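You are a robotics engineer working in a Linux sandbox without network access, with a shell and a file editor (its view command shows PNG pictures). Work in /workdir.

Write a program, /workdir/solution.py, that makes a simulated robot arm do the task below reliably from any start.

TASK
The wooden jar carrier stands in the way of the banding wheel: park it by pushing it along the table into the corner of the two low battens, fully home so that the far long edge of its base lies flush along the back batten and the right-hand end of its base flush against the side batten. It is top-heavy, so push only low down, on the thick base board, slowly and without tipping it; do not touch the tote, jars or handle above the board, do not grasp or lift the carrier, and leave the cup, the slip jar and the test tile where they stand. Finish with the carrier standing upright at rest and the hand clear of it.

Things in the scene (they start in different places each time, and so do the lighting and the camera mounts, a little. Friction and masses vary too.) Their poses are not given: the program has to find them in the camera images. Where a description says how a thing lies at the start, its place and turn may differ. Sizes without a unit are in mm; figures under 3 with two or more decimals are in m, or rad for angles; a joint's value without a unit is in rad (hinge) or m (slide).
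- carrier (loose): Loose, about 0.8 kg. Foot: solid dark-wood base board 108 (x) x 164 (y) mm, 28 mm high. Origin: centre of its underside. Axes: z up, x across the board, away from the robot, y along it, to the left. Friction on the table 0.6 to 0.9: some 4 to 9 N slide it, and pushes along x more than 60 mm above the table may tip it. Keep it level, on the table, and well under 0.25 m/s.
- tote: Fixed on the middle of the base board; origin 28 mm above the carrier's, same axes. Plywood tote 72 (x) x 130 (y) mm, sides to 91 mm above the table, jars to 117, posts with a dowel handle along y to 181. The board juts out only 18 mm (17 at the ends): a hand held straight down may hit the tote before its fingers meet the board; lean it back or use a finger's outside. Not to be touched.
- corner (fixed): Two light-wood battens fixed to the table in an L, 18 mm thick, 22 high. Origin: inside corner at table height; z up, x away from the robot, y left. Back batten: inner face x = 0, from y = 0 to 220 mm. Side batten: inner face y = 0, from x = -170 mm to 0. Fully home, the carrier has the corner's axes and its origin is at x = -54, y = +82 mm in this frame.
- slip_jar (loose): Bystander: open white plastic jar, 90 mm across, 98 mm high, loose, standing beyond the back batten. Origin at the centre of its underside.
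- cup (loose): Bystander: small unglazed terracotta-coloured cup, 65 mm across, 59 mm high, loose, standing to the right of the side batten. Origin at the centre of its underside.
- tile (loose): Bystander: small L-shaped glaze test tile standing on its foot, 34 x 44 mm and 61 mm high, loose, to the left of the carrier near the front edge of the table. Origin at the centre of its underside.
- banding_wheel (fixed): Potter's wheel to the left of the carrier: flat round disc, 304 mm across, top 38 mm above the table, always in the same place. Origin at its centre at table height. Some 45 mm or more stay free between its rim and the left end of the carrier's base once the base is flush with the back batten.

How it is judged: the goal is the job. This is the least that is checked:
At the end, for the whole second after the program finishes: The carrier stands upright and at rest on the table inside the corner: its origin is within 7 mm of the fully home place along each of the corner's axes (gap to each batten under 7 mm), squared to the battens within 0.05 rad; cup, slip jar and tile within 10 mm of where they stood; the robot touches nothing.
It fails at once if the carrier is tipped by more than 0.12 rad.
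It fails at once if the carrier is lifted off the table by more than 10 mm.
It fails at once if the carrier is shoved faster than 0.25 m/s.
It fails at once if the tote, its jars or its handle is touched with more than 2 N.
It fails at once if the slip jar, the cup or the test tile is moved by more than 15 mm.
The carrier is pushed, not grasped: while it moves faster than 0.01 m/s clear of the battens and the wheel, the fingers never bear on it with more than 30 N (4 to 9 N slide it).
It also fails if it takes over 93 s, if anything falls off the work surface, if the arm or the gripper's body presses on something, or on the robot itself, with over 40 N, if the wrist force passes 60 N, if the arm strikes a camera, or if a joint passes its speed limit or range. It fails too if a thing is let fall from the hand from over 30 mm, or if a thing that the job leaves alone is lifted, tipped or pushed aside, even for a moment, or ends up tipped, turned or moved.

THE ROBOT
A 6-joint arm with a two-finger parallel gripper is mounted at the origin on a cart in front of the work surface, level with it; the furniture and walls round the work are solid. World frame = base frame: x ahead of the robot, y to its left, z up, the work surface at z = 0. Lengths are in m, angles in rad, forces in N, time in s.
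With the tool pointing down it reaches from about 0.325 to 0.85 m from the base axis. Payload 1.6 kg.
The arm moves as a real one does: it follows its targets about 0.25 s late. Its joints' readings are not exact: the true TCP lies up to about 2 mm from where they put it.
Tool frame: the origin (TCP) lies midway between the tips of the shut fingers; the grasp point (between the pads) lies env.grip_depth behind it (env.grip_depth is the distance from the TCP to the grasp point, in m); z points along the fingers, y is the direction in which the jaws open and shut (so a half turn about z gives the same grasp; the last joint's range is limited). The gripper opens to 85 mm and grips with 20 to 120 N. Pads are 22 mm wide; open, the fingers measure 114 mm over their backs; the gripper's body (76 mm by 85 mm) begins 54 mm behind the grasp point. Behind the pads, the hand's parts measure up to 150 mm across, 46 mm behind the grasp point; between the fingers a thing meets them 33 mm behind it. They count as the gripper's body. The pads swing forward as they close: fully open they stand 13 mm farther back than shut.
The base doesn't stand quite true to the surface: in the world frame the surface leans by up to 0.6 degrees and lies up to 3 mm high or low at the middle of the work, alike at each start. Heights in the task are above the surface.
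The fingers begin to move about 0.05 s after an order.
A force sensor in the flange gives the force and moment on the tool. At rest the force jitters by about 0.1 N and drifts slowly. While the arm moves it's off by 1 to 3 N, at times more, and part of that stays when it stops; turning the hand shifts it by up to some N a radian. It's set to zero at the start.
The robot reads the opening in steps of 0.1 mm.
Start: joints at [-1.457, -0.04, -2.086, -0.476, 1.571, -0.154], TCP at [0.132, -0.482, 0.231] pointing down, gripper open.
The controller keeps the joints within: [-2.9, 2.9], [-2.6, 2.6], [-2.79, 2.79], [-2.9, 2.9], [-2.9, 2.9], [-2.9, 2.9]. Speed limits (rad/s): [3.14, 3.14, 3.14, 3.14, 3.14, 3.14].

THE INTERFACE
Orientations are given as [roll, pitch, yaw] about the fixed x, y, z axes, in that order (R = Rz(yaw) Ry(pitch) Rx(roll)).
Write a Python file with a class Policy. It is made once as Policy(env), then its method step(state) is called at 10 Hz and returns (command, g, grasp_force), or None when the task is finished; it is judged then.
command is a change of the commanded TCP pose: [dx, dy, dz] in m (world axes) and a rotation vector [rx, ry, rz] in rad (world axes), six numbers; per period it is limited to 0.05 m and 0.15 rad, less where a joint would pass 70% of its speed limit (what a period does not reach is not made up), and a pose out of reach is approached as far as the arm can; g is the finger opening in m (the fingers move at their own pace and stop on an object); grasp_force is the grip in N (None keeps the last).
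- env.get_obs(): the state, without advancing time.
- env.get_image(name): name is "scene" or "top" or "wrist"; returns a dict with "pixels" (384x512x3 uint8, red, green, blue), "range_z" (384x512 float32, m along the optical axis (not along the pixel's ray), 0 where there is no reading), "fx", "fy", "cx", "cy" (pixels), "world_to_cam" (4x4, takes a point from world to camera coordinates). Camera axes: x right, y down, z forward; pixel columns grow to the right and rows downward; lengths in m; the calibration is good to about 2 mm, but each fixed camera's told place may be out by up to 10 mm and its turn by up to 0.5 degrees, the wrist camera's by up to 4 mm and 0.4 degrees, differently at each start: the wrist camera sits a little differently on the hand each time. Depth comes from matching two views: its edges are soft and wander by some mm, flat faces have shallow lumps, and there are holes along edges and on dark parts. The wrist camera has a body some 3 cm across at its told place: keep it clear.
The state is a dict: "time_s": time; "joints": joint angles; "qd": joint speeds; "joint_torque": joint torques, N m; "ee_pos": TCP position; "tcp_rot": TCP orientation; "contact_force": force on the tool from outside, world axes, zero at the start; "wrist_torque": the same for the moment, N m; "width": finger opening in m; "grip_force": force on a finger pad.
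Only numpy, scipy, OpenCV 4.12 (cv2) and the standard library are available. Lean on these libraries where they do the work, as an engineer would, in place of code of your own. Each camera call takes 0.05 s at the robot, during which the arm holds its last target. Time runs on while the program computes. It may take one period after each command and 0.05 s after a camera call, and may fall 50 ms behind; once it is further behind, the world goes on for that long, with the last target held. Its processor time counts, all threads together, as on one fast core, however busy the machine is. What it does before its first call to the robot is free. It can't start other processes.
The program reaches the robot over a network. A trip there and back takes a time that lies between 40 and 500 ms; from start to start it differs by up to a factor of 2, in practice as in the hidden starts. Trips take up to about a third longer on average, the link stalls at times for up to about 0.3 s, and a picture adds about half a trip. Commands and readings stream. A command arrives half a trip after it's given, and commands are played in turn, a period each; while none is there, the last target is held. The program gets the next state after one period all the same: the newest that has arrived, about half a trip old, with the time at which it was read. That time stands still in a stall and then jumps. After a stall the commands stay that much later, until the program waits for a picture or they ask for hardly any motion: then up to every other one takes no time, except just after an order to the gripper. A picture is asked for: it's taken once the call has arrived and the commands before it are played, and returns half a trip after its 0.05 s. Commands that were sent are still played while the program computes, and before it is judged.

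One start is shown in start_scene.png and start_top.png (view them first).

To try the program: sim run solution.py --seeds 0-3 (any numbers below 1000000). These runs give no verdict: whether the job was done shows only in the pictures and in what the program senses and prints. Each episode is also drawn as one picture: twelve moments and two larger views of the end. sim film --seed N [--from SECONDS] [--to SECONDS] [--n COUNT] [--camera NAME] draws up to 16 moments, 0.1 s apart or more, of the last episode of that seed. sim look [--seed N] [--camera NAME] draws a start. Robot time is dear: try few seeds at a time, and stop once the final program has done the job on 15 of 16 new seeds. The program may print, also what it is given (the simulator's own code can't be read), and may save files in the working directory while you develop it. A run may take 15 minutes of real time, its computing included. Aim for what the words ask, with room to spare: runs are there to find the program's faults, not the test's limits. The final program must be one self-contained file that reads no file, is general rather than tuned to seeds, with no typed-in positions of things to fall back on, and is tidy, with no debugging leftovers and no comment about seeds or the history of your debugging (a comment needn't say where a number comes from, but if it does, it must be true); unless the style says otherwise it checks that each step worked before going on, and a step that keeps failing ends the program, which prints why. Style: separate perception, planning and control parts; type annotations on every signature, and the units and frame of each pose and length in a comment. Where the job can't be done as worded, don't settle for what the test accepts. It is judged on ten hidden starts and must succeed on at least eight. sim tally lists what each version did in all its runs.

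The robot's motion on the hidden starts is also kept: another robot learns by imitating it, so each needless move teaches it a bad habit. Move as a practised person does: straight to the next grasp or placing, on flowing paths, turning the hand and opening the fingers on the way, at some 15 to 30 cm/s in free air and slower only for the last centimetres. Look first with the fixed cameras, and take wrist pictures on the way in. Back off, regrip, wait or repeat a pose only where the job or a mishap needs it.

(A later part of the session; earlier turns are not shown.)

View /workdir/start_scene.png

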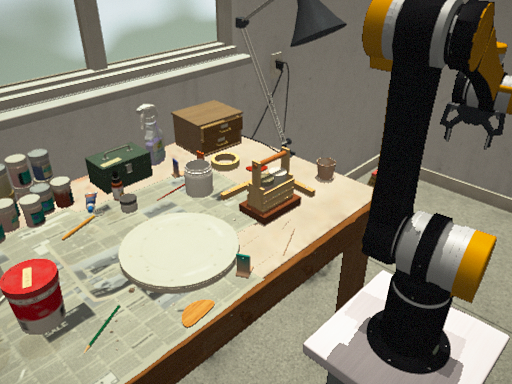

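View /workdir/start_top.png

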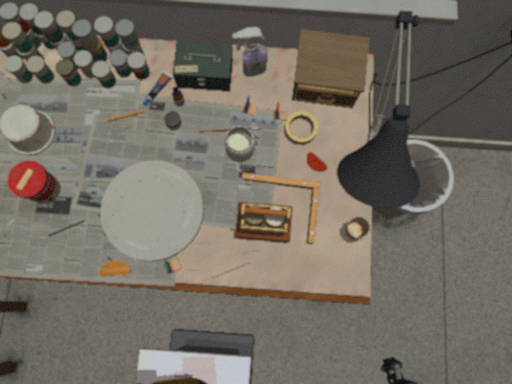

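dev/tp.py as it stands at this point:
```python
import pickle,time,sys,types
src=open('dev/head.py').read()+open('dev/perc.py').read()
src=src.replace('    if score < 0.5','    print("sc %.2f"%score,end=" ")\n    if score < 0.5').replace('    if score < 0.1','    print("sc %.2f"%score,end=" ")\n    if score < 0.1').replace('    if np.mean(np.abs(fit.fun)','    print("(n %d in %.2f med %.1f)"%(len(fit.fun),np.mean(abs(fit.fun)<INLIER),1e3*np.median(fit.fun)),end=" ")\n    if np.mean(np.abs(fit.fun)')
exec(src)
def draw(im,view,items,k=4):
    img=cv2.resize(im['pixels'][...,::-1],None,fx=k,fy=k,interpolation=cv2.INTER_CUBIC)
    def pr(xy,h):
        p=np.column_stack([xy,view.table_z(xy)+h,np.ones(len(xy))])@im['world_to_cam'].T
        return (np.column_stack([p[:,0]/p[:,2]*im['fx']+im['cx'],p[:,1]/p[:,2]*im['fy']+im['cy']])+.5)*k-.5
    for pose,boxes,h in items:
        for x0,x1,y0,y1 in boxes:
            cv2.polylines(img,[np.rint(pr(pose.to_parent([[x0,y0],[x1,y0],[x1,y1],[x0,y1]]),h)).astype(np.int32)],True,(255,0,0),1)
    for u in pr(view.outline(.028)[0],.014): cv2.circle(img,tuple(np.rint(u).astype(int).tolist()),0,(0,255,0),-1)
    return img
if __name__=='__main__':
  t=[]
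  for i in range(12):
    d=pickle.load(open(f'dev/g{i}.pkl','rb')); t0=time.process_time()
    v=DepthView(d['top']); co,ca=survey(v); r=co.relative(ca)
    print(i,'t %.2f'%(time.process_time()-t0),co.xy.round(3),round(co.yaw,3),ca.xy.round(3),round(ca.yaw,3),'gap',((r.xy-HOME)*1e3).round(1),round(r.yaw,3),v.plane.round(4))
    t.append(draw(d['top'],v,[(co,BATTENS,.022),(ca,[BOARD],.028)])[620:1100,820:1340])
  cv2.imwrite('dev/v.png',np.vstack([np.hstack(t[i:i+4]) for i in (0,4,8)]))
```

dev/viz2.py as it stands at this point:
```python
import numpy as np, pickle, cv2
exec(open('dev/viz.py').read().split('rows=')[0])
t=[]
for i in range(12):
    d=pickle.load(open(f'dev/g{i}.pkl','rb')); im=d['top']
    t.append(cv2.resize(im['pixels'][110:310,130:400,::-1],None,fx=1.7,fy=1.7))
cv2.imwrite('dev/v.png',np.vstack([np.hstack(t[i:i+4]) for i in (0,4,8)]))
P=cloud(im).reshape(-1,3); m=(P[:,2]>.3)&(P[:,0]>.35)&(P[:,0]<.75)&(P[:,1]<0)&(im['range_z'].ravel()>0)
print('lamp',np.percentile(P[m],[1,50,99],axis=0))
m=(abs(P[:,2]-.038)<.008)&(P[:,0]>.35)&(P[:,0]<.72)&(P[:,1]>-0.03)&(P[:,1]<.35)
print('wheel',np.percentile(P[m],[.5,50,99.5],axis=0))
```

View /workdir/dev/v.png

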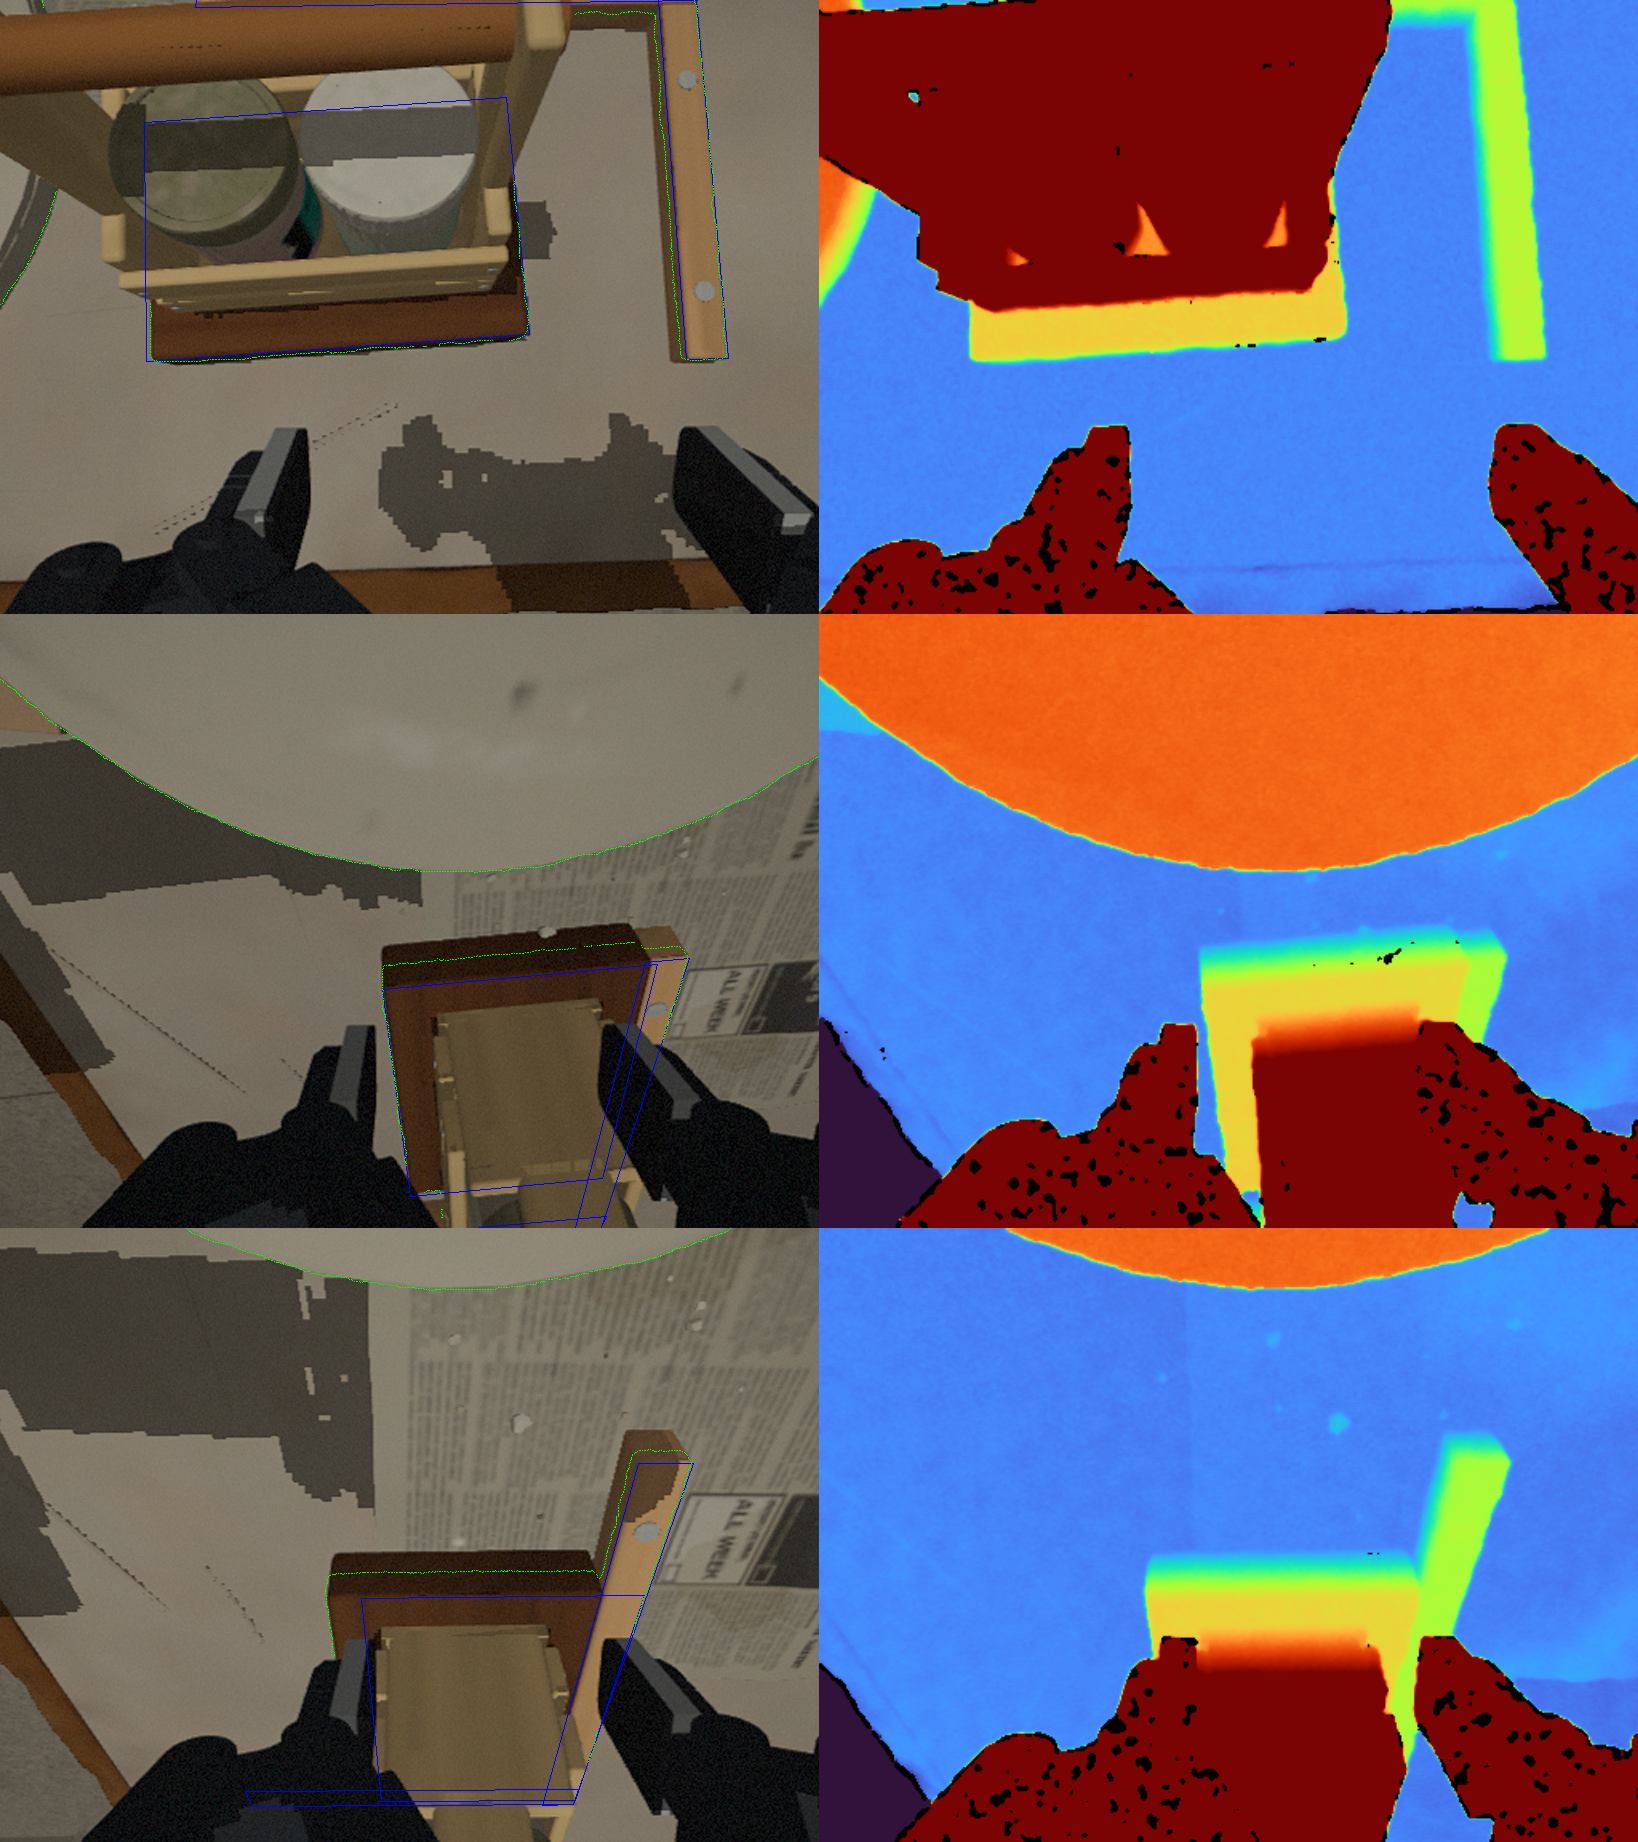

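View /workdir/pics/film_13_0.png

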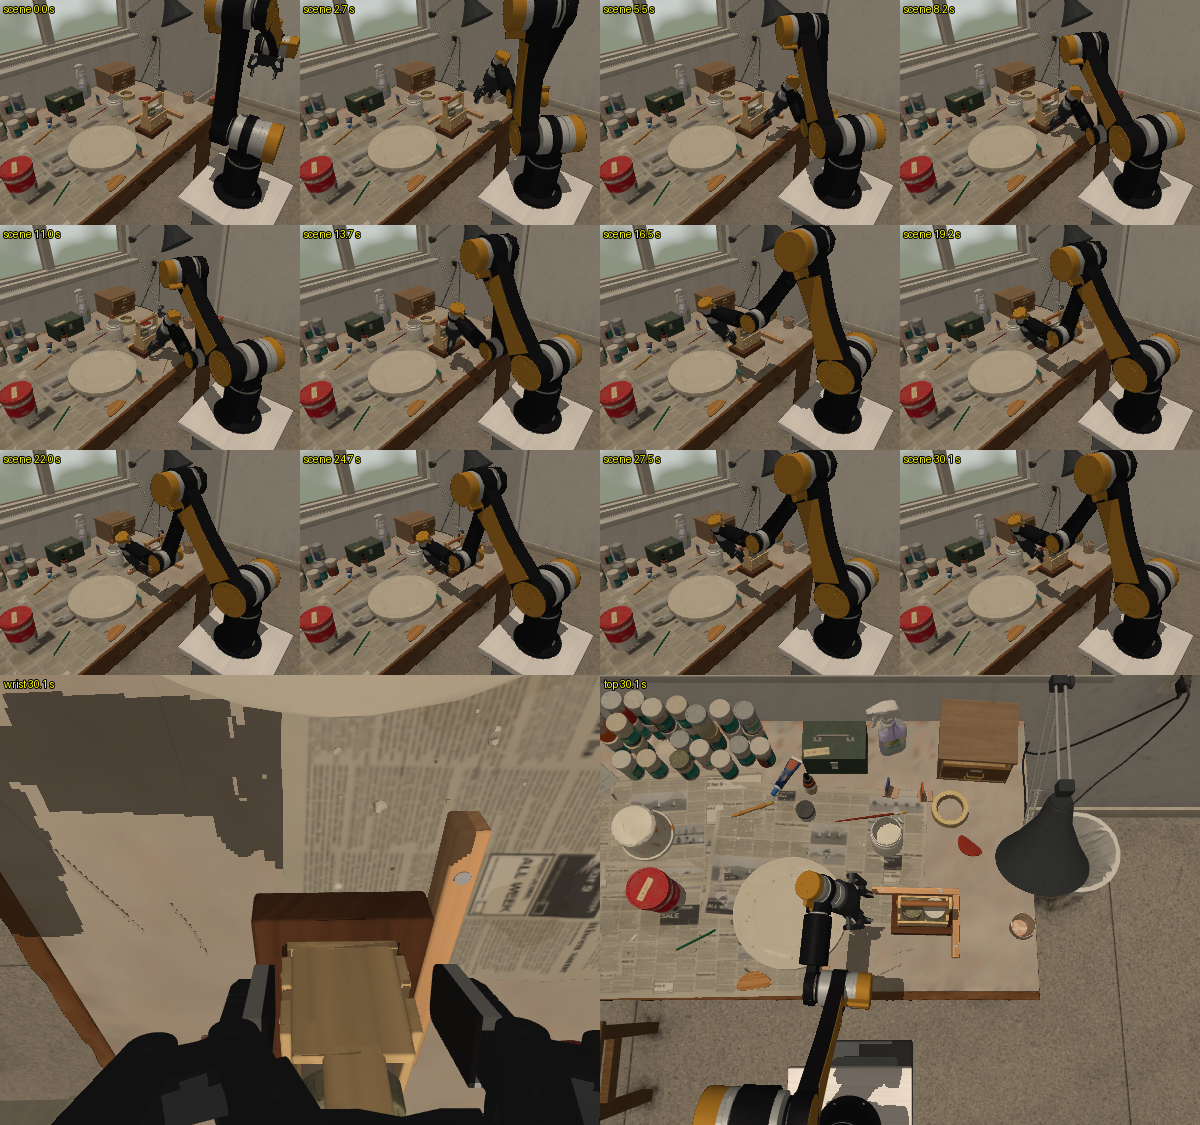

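```bash
cd /workdir; cat > dev/kin.py <<'E'
import numpy as np
from scipy.spatial.transform import Rotation as Ro
from scipy.optimize import least_squares
def Rz(a): c,s=np.cos(a),np.sin(a); return np.array([[c,-s,0],[s,c,0],[0,0,1]])
def Ry(a): c,s=np.cos(a),np.sin(a); return np.array([[c,0,s],[0,1,0],[-s,0,c]])
def fk(q,P,s5=1,all=False):
    d1,a2,a3,d4,d5,d6=P
    R=Rz(q[0]); p=[np.array([0,0,d1])]
    p.append(p[-1]+R@Ry(q[1])@[0,0,a2]); p.append(p[-1]+R@Ry(q[1]-q[2])@[0,0,a3]+R@[0,d4,0])
    R=R@Ry(q[1]-q[2]+q[3]); p.append(p[-1]+R@[0,0,d5])
    R=R@Rz(s5*(q[4]-np.pi/2))@Ry(np.pi/2)@Rz(q[5]+np.pi); p.append(p[-1]+R@[0,0,d6])
    return (p,R) if all else (p[-1],R)
if __name__=='__main__':
    import pickle
    class U(pickle.Unpickler):
        def find_class(s,m,n): return type(n,(),{}) if n in('Scene','Pose2') else super().find_class(m,n)
    log,_=U(open('dev/e0.pkl','rb')).load()
    for s5 in(1,-1):
        f=least_squares(lambda P:np.concatenate([fk(s['joints'],P,s5)[0]-s['ee_pos'] for s,_,_ in log]),[.2,.4,.4,.1,.1,.25])
        print(s5,f.x.round(4),abs(f.fun).max(),max((Ro.from_matrix(fk(s['joints'],f.x,s5)[1]).inv()*Ro.from_euler('xyz',s['tcp_rot'])).magnitude() for s,_,_ in log))
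E
python3 dev/kin.py
cat > dev/t4.py <<'E'
exec(open('dev/tp.py').read().split("if __name__")[0])
for i in range(12):
    d=pickle.load(open(f'dev/g{i}.pkl','rb')); im=dict(d['wrist']); o=d['obs']
    T=np.eye(4); T[:3,:3]=Rotation.from_euler('xyz',o['tcp_rot']).as_matrix(); T[:3,3]=o['ee_pos']
    z=im['range_z']; v,u=np.nonzero((z>0)&(z<.2)); z=z[v,u]
    M=np.linalg.inv(T)@np.linalg.inv(im['world_to_cam'])
    p=np.stack([(u-im['cx'])/im['fx']*z,(v-im['cy'])/im['fy']*z,z],-1)@M[:3,:3].T+M[:3,3]
    out=[]
    for sg in(1,-1):
        m=(abs(sg*p[:,1]-.046)<.008)&(p[:,2]>-.04)&(p[:,2]<-.02); m2=(abs(sg*p[:,1]-.046)<.008)&(p[:,0]>.004)
        out+=[np.percentile(p[m,0],90),np.percentile(p[m2,2],98),np.percentile(p[m&(p[:,0]<.005),1],50)]
    print(i,(np.array(out)*1e3).round(1))
E
python3 dev/t4.py
```

```text
1 [0.2438 0.3672 0.3435 0.0766 0.2033 0.2221] 3.296421469123345e-11 3.1400580999415074e-13
-1 [-0.2818  0.3865  0.2015  0.0719  0.291  -0.1802] 0.07006602446515087 0.8877847170773591
0 [ 10.7 -18.8  42.   10.9 -22.8 -43.4]
1 [  8.3 -20.2  43.2   8.3 -22.2 -42.3]
2 [  7.2 -18.8  42.5   7.6 -20.4 -43. ]
3 [  9.  -19.   39.2   9.  -21.5 -46.2]
4 [ 11.4 -14.   42.   11.2 -18.  -43.3]
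5 [ 10.4 -20.7  43.   10.6 -24.2 -42.2]
6 [ 12.7 -15.3  43.1  13.4 -18.6 -42.5]
7 [ 10.6 -19.1  40.5  10.4 -21.9 -44.5]
8 [  7.9 -16.1  39.6   8.  -18.8 -46.1]
9 [  7.1 -17.7  42.9   7.5 -20.2 -42.6]
10 [ 10.1 -18.6  43.5  10.5 -21.7 -41.9]
11 [  9.2 -19.1  40.5   9.7 -21.2 -44.9]
```

```bash
cd /workdir; cat > dev/t5.py <<'E'
import sys; sys.path.insert(0,'dev')
from kin import *
exec(open('dev/tp.py').read().split("if __name__")[0]); exec(open('dev/exp.py').read().split('class Policy')[0])
P=[0.2438,0.3672,0.3435,0.0766,0.2033,0.2221]
def ik(h,q0=[-.6,.9,-2.6,-2.3,1.8,-.6]):
    R=rot(h)
    def f(q):
        p,M=fk(q,P); return np.r_[p-h[:3],.2*(Rotation.from_matrix(M)*R.inv()).as_rotvec()]
    return least_squares(f,q0).x
np.set_printoptions(suppress=True,precision=3,linewidth=160)
for c in [(0.491,-.113,.05),(.449,-.12,-.24),(.44,-.11,0.2),(.43,-.10,0),(.44,-.2,0)]:
  ca=Pose2(np.array(c[:2]),c[2])
  for l in(.45,.35,.28):
    for z,b in((.015,-.068),(.06,-.072),(.13,-.08)):
      q=ik(hand(ca.to_parent([b,.0]),z,ca.yaw,0,.085,l)); w=Rz(-q[0])@fk(q,P,all=True)[0][2]
      print(c,l,z,q,'wrist1',w)
exec(open('dev/viz.py').read().split('rows=')[0])
d=pickle.load(open('dev/g0.pkl','rb')); p=cloud(d['scene'])[d['scene']['range_z']>0]
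for z in np.arange(.01,.33,.02):
    m=(abs(p[:,2]-z)<.005)&(np.hypot(p[:,0],p[:,1])<.13); print(round(z,2),np.percentile(np.hypot(p[m,0],p[m,1]),[10,50,90]))
E
python3 dev/t5.py; sim film --seed 0 --from 3 --to 7.5 --n 4 --camera top
```

```text
(0.491, -0.113, 0.05) 0.45 0.015 [-0.585  1.048 -2.617 -2.466  1.832 -0.585] wrist1 [0.146 0.077 0.13 ]
(0.491, -0.113, 0.05) 0.45 0.06 [-0.592  0.819 -2.697 -2.315  1.834 -0.592] wrist1 [0.142 0.077 0.175]
(0.491, -0.113, 0.05) 0.45 0.13 [-0.606  0.348 -2.766 -1.909  1.839 -0.606] wrist1 [0.135 0.077 0.246]
(0.491, -0.113, 0.05) 0.35 0.015 [-0.553  0.904 -2.625 -2.25   1.766 -0.574] wrist1 [0.159 0.077 0.153]
(0.491, -0.113, 0.05) 0.35 0.06 [-0.559  0.657 -2.687 -2.064  1.768 -0.58 ] wrist1 [0.155 0.077 0.198]
(0.491, -0.113, 0.05) 0.35 0.13 [-0.573  0.198 -2.723 -1.639  1.772 -0.593] wrist1 [0.147 0.077 0.269]
(0.491, -0.113, 0.05) 0.28 0.015 [-0.532  0.805 -2.619 -2.089  1.723 -0.564] wrist1 [0.169 0.077 0.168]
(0.491, -0.113, 0.05) 0.28 0.06 [-0.538  0.555 -2.669 -1.888  1.725 -0.57 ] wrist1 [0.165 0.077 0.214]
(0.491, -0.113, 0.05) 0.28 0.13 [-0.55   0.121 -2.685 -1.468  1.728 -0.582] wrist1 [0.157 0.077 0.284]
(0.449, -0.12, -0.24) 0.45 0.015 [-0.535  1.263 -2.688 -2.813  1.698 -0.267] wrist1 [0.101 0.077 0.118]
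(0.449, -0.12, -0.24) 0.45 0.06 [-0.539  1.055 -2.79  -2.707  1.699 -0.271] wrist1 [0.097 0.077 0.163]
(0.449, -0.12, -0.24) 0.45 0.13 [-0.548  0.506 -2.898 -2.265  1.703 -0.279] wrist1 [0.089 0.077 0.233]
(0.449, -0.12, -0.24) 0.35 0.015 [-0.517  1.087 -2.718 -2.572  1.665 -0.261] wrist1 [0.113 0.077 0.144]
(0.449, -0.12, -0.24) 0.35 0.06 [-0.521  0.825 -2.802 -2.394  1.666 -0.264] wrist1 [0.109 0.077 0.189]
(0.449, -0.12, -0.24) 0.35 0.13 [-0.528  0.22  -2.861 -1.847  1.668 -0.272] wrist1 [0.101 0.077 0.259]
(0.449, -0.12, -0.24) 0.28 0.015 [-0.505  0.952 -2.726 -2.378  1.643 -0.255] wrist1 [0.123 0.077 0.162]
(0.449, -0.12, -0.24) 0.28 0.06 [-0.509  0.663 -2.794 -2.157  1.644 -0.259] wrist1 [0.119 0.077 0.207]
(0.449, -0.12, -0.24) 0.28 0.13 [-0.516  0.075 -2.821 -1.595  1.646 -0.265] wrist1 [0.111 0.077 0.277]
(0.44, -0.11, 0.2) 0.45 0.015 [-0.732  1.109 -2.743 -2.561  1.927 -0.881] wrist1 [0.105 0.077 0.147]
(0.44, -0.11, 0.2) 0.45 0.06 [-0.742  0.831 -2.828 -2.365  1.93  -0.892] wrist1 [0.101 0.077 0.193]
(0.44, -0.11, 0.2) 0.45 0.13 [-0.765  0.164 -2.876 -1.738  1.936 -0.915] wrist1 [0.095 0.077 0.264]
(0.44, -0.11, 0.2) 0.35 0.015 [-0.683  0.951 -2.747 -2.355  1.839 -0.853] wrist1 [0.117 0.077 0.166]
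(0.44, -0.11, 0.2) 0.35 0.06 [-0.693  0.642 -2.813 -2.109  1.841 -0.863] wrist1 [0.114 0.077 0.211]
(0.44, -0.11, 0.2) 0.35 0.13 [-0.714  0.021 -2.827 -1.496  1.846 -0.883] wrist1 [0.107 0.077 0.282]
(0.44, -0.11, 0.2) 0.28 0.015 [-0.651  0.84  -2.742 -2.199  1.78  -0.831] wrist1 [0.127 0.077 0.178]
(0.44, -0.11, 0.2) 0.28 0.06 [-0.66   0.524 -2.793 -1.932  1.782 -0.841] wrist1 [0.124 0.077 0.223]
(0.44, -0.11, 0.2) 0.28 0.13 [-0.679 -0.047 -2.788 -1.352  1.785 -0.86 ] wrist1 [0.117 0.077 0.294]
(0.43, -0.1, 0) 0.45 0.015 [-0.643  1.324 -2.754 -2.877  1.835 -0.594] wrist1 [0.079 0.077 0.13 ]
(0.43, -0.1, 0) 0.45 0.06 [-0.652  1.11  -2.862 -2.768  1.838 -0.602] wrist1 [0.075 0.077 0.175]
(0.43, -0.1, 0) 0.45 0.13 [-0.671  0.41  -2.964 -2.165  1.845 -0.621] wrist1 [0.067 0.077 0.246]
(0.43, -0.1, 0) 0.35 0.015 [-0.604  1.138 -2.781 -2.639  1.767 -0.575] wrist1 [0.093 0.077 0.153]
(0.43, -0.1, 0) 0.35 0.06 [-0.612  0.85  -2.868 -2.438  1.769 -0.583] wrist1 [0.089 0.077 0.198]
(0.43, -0.1, 0) 0.35 0.13 [-0.628  0.096 -2.913 -1.725  1.774 -0.599] wrist1 [0.081 0.077 0.269]
(0.43, -0.1, 0) 0.28 0.015 [-0.578  0.994 -2.787 -2.446  1.722 -0.56 ] wrist1 [0.103 0.077 0.168]
(0.43, -0.1, 0) 0.28 0.06 [-0.585  0.667 -2.857 -2.189  1.724 -0.567] wrist1 [0.099 0.077 0.214]
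(0.43, -0.1, 0) 0.28 0.13 [-0.6   -0.041 -2.868 -1.489  1.728 -0.582] wrist1 [0.091 0.077 0.284]
(0.44, -0.2, 0) 0.45 0.015 [-0.865  1.021 -2.669 -2.423  1.908 -0.813] wrist1 [0.134 0.077 0.142]
(0.44, -0.2, 0) 0.45 0.06 [-0.874  0.766 -2.745 -2.24   1.911 -0.822] wrist1 [0.131 0.077 0.188]
(0.44, -0.2, 0) 0.45 0.13 [-0.893  0.236 -2.795 -1.755  1.917 -0.842] wrist1 [0.124 0.077 0.259]
(0.44, -0.2, 0) 0.35 0.015 [-0.823  0.881 -2.67  -2.223  1.825 -0.792] wrist1 [0.147 0.077 0.162]
(0.44, -0.2, 0) 0.35 0.06 [-0.832  0.61  -2.729 -2.01   1.827 -0.8  ] wrist1 [0.143 0.077 0.208]
(0.44, -0.2, 0) 0.35 0.13 [-0.849  0.111 -2.749 -1.526  1.831 -0.818] wrist1 [0.136 0.077 0.279]
(0.44, -0.2, 0) 0.28 0.015 [-0.795  0.786 -2.662 -2.076  1.769 -0.775] wrist1 [0.156 0.077 0.176]
(0.44, -0.2, 0) 0.28 0.06 [-0.803  0.514 -2.709 -1.85   1.771 -0.783] wrist1 [0.153 0.077 0.221]
(0.44, -0.2, 0) 0.28 0.13 [-0.819  0.048 -2.711 -1.383  1.774 -0.8  ] wrist1 [0.146 0.077 0.292]
0.01 [0.063 0.073 0.083]
0.03 [0.055 0.057 0.06 ]
0.05 [0.055 0.058 0.059]
0.07 [0.055 0.058 0.059]
0.09 [0.056 0.058 0.06 ]
0.11 [0.055 0.059 0.061]
0.13 [0.055 0.058 0.06 ]
0.15 [0.047 0.053 0.059]
0.17 [0.052 0.054 0.056]
0.19 [0.034 0.043 0.066]
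0.21 [0.053 0.064 0.093]
0.23 [0.063 0.073 0.107]
0.25 [0.064 0.075 0.103]
0.27 [0.058 0.069 0.099]
0.29 [0.041 0.054 0.09 ]
0.31 [0.009 0.071 0.106]
picture: /workdir/pics/part_0_0.png
```

```bash
cd /workdir; cat > dev/t6.py <<'E'
import sys; sys.path.insert(0,'dev')
from kin import *
exec(open('dev/tp.py').read().split("if __name__")[0]); exec(open('dev/viz.py').read().split('rows=')[0])
class U(pickle.Unpickler):
    def find_class(s,m,n): return globals()[n] if n in('Scene','Pose2') else super().find_class(m,n)
log,ims=U(open('dev/e0.pkl','rb')).load(); st=log[-1][0]
P=[0.2438,0.3672,0.3435,0.0766,0.2033,0.2221]
J,R=fk(st['joints'],P,all=True)
def plot(p,c,ax,k=3000):
    img=np.full((900,700,3),255,np.uint8)
    for g in np.arange(-.3,.3,.02):
        cv2.line(img,(int(350+g*k),0),(int(350+g*k),900),(220,)*3 if abs(g)>1e-6 else (0,0,255));cv2.line(img,(0,int(ax[2]-g*k)),(700,int(ax[2]-g*k)),(220,)*3 if abs(g)>1e-6 else (0,0,255))
    for a,b in zip(p,c): cv2.circle(img,(int(350+a[ax[0]]*k),int(ax[2]-a[ax[1]]*k)),2,b[::-1].tolist(),-1)
    return img
ps=[];cs=[]
for im,_ in ims[-2:]:
    m=im['range_z']>0; ps.append(cloud(im)[m]); cs.append(im['pixels'][m])
p=np.vstack(ps);c=np.vstack(cs)
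t=(p-J[-1])@R*[1,1,-1]; m=(abs(t[:,0])<.11)&(abs(t[:,1])<.09)&(t[:,2]>-.01)&(t[:,2]<.28)&(p[:,2]>.1)
w=(p-J[2])@Rz(st['joints'][0]); m2=(abs(w)<.13).all(1)&(p[:,2]>.12)
out=np.hstack([plot(t[m],c[m],(0,2,860)),plot(t[m],c[m],(1,2,860)),plot(w[m2],c[m2],(0,1,450))])
cv2.imwrite('dev/v.png',out)
cv2.imwrite('dev/w.png',np.hstack([cv2.resize(ims[-1][0]['pixels'][90:260,170:400,::-1],None,fx=4,fy=4,interpolation=2),cv2.resize(pickle.load(open('dev/g4.pkl','rb'))['scene']['pixels'][0:170,380:,::-1],None,fx=4,fy=4,interpolation=2)]))
E
python3 dev/t6.py
```

View /workdir/dev/v.png

View /workdir/dev/w.png

View /workdir/pics/part_0_0.png

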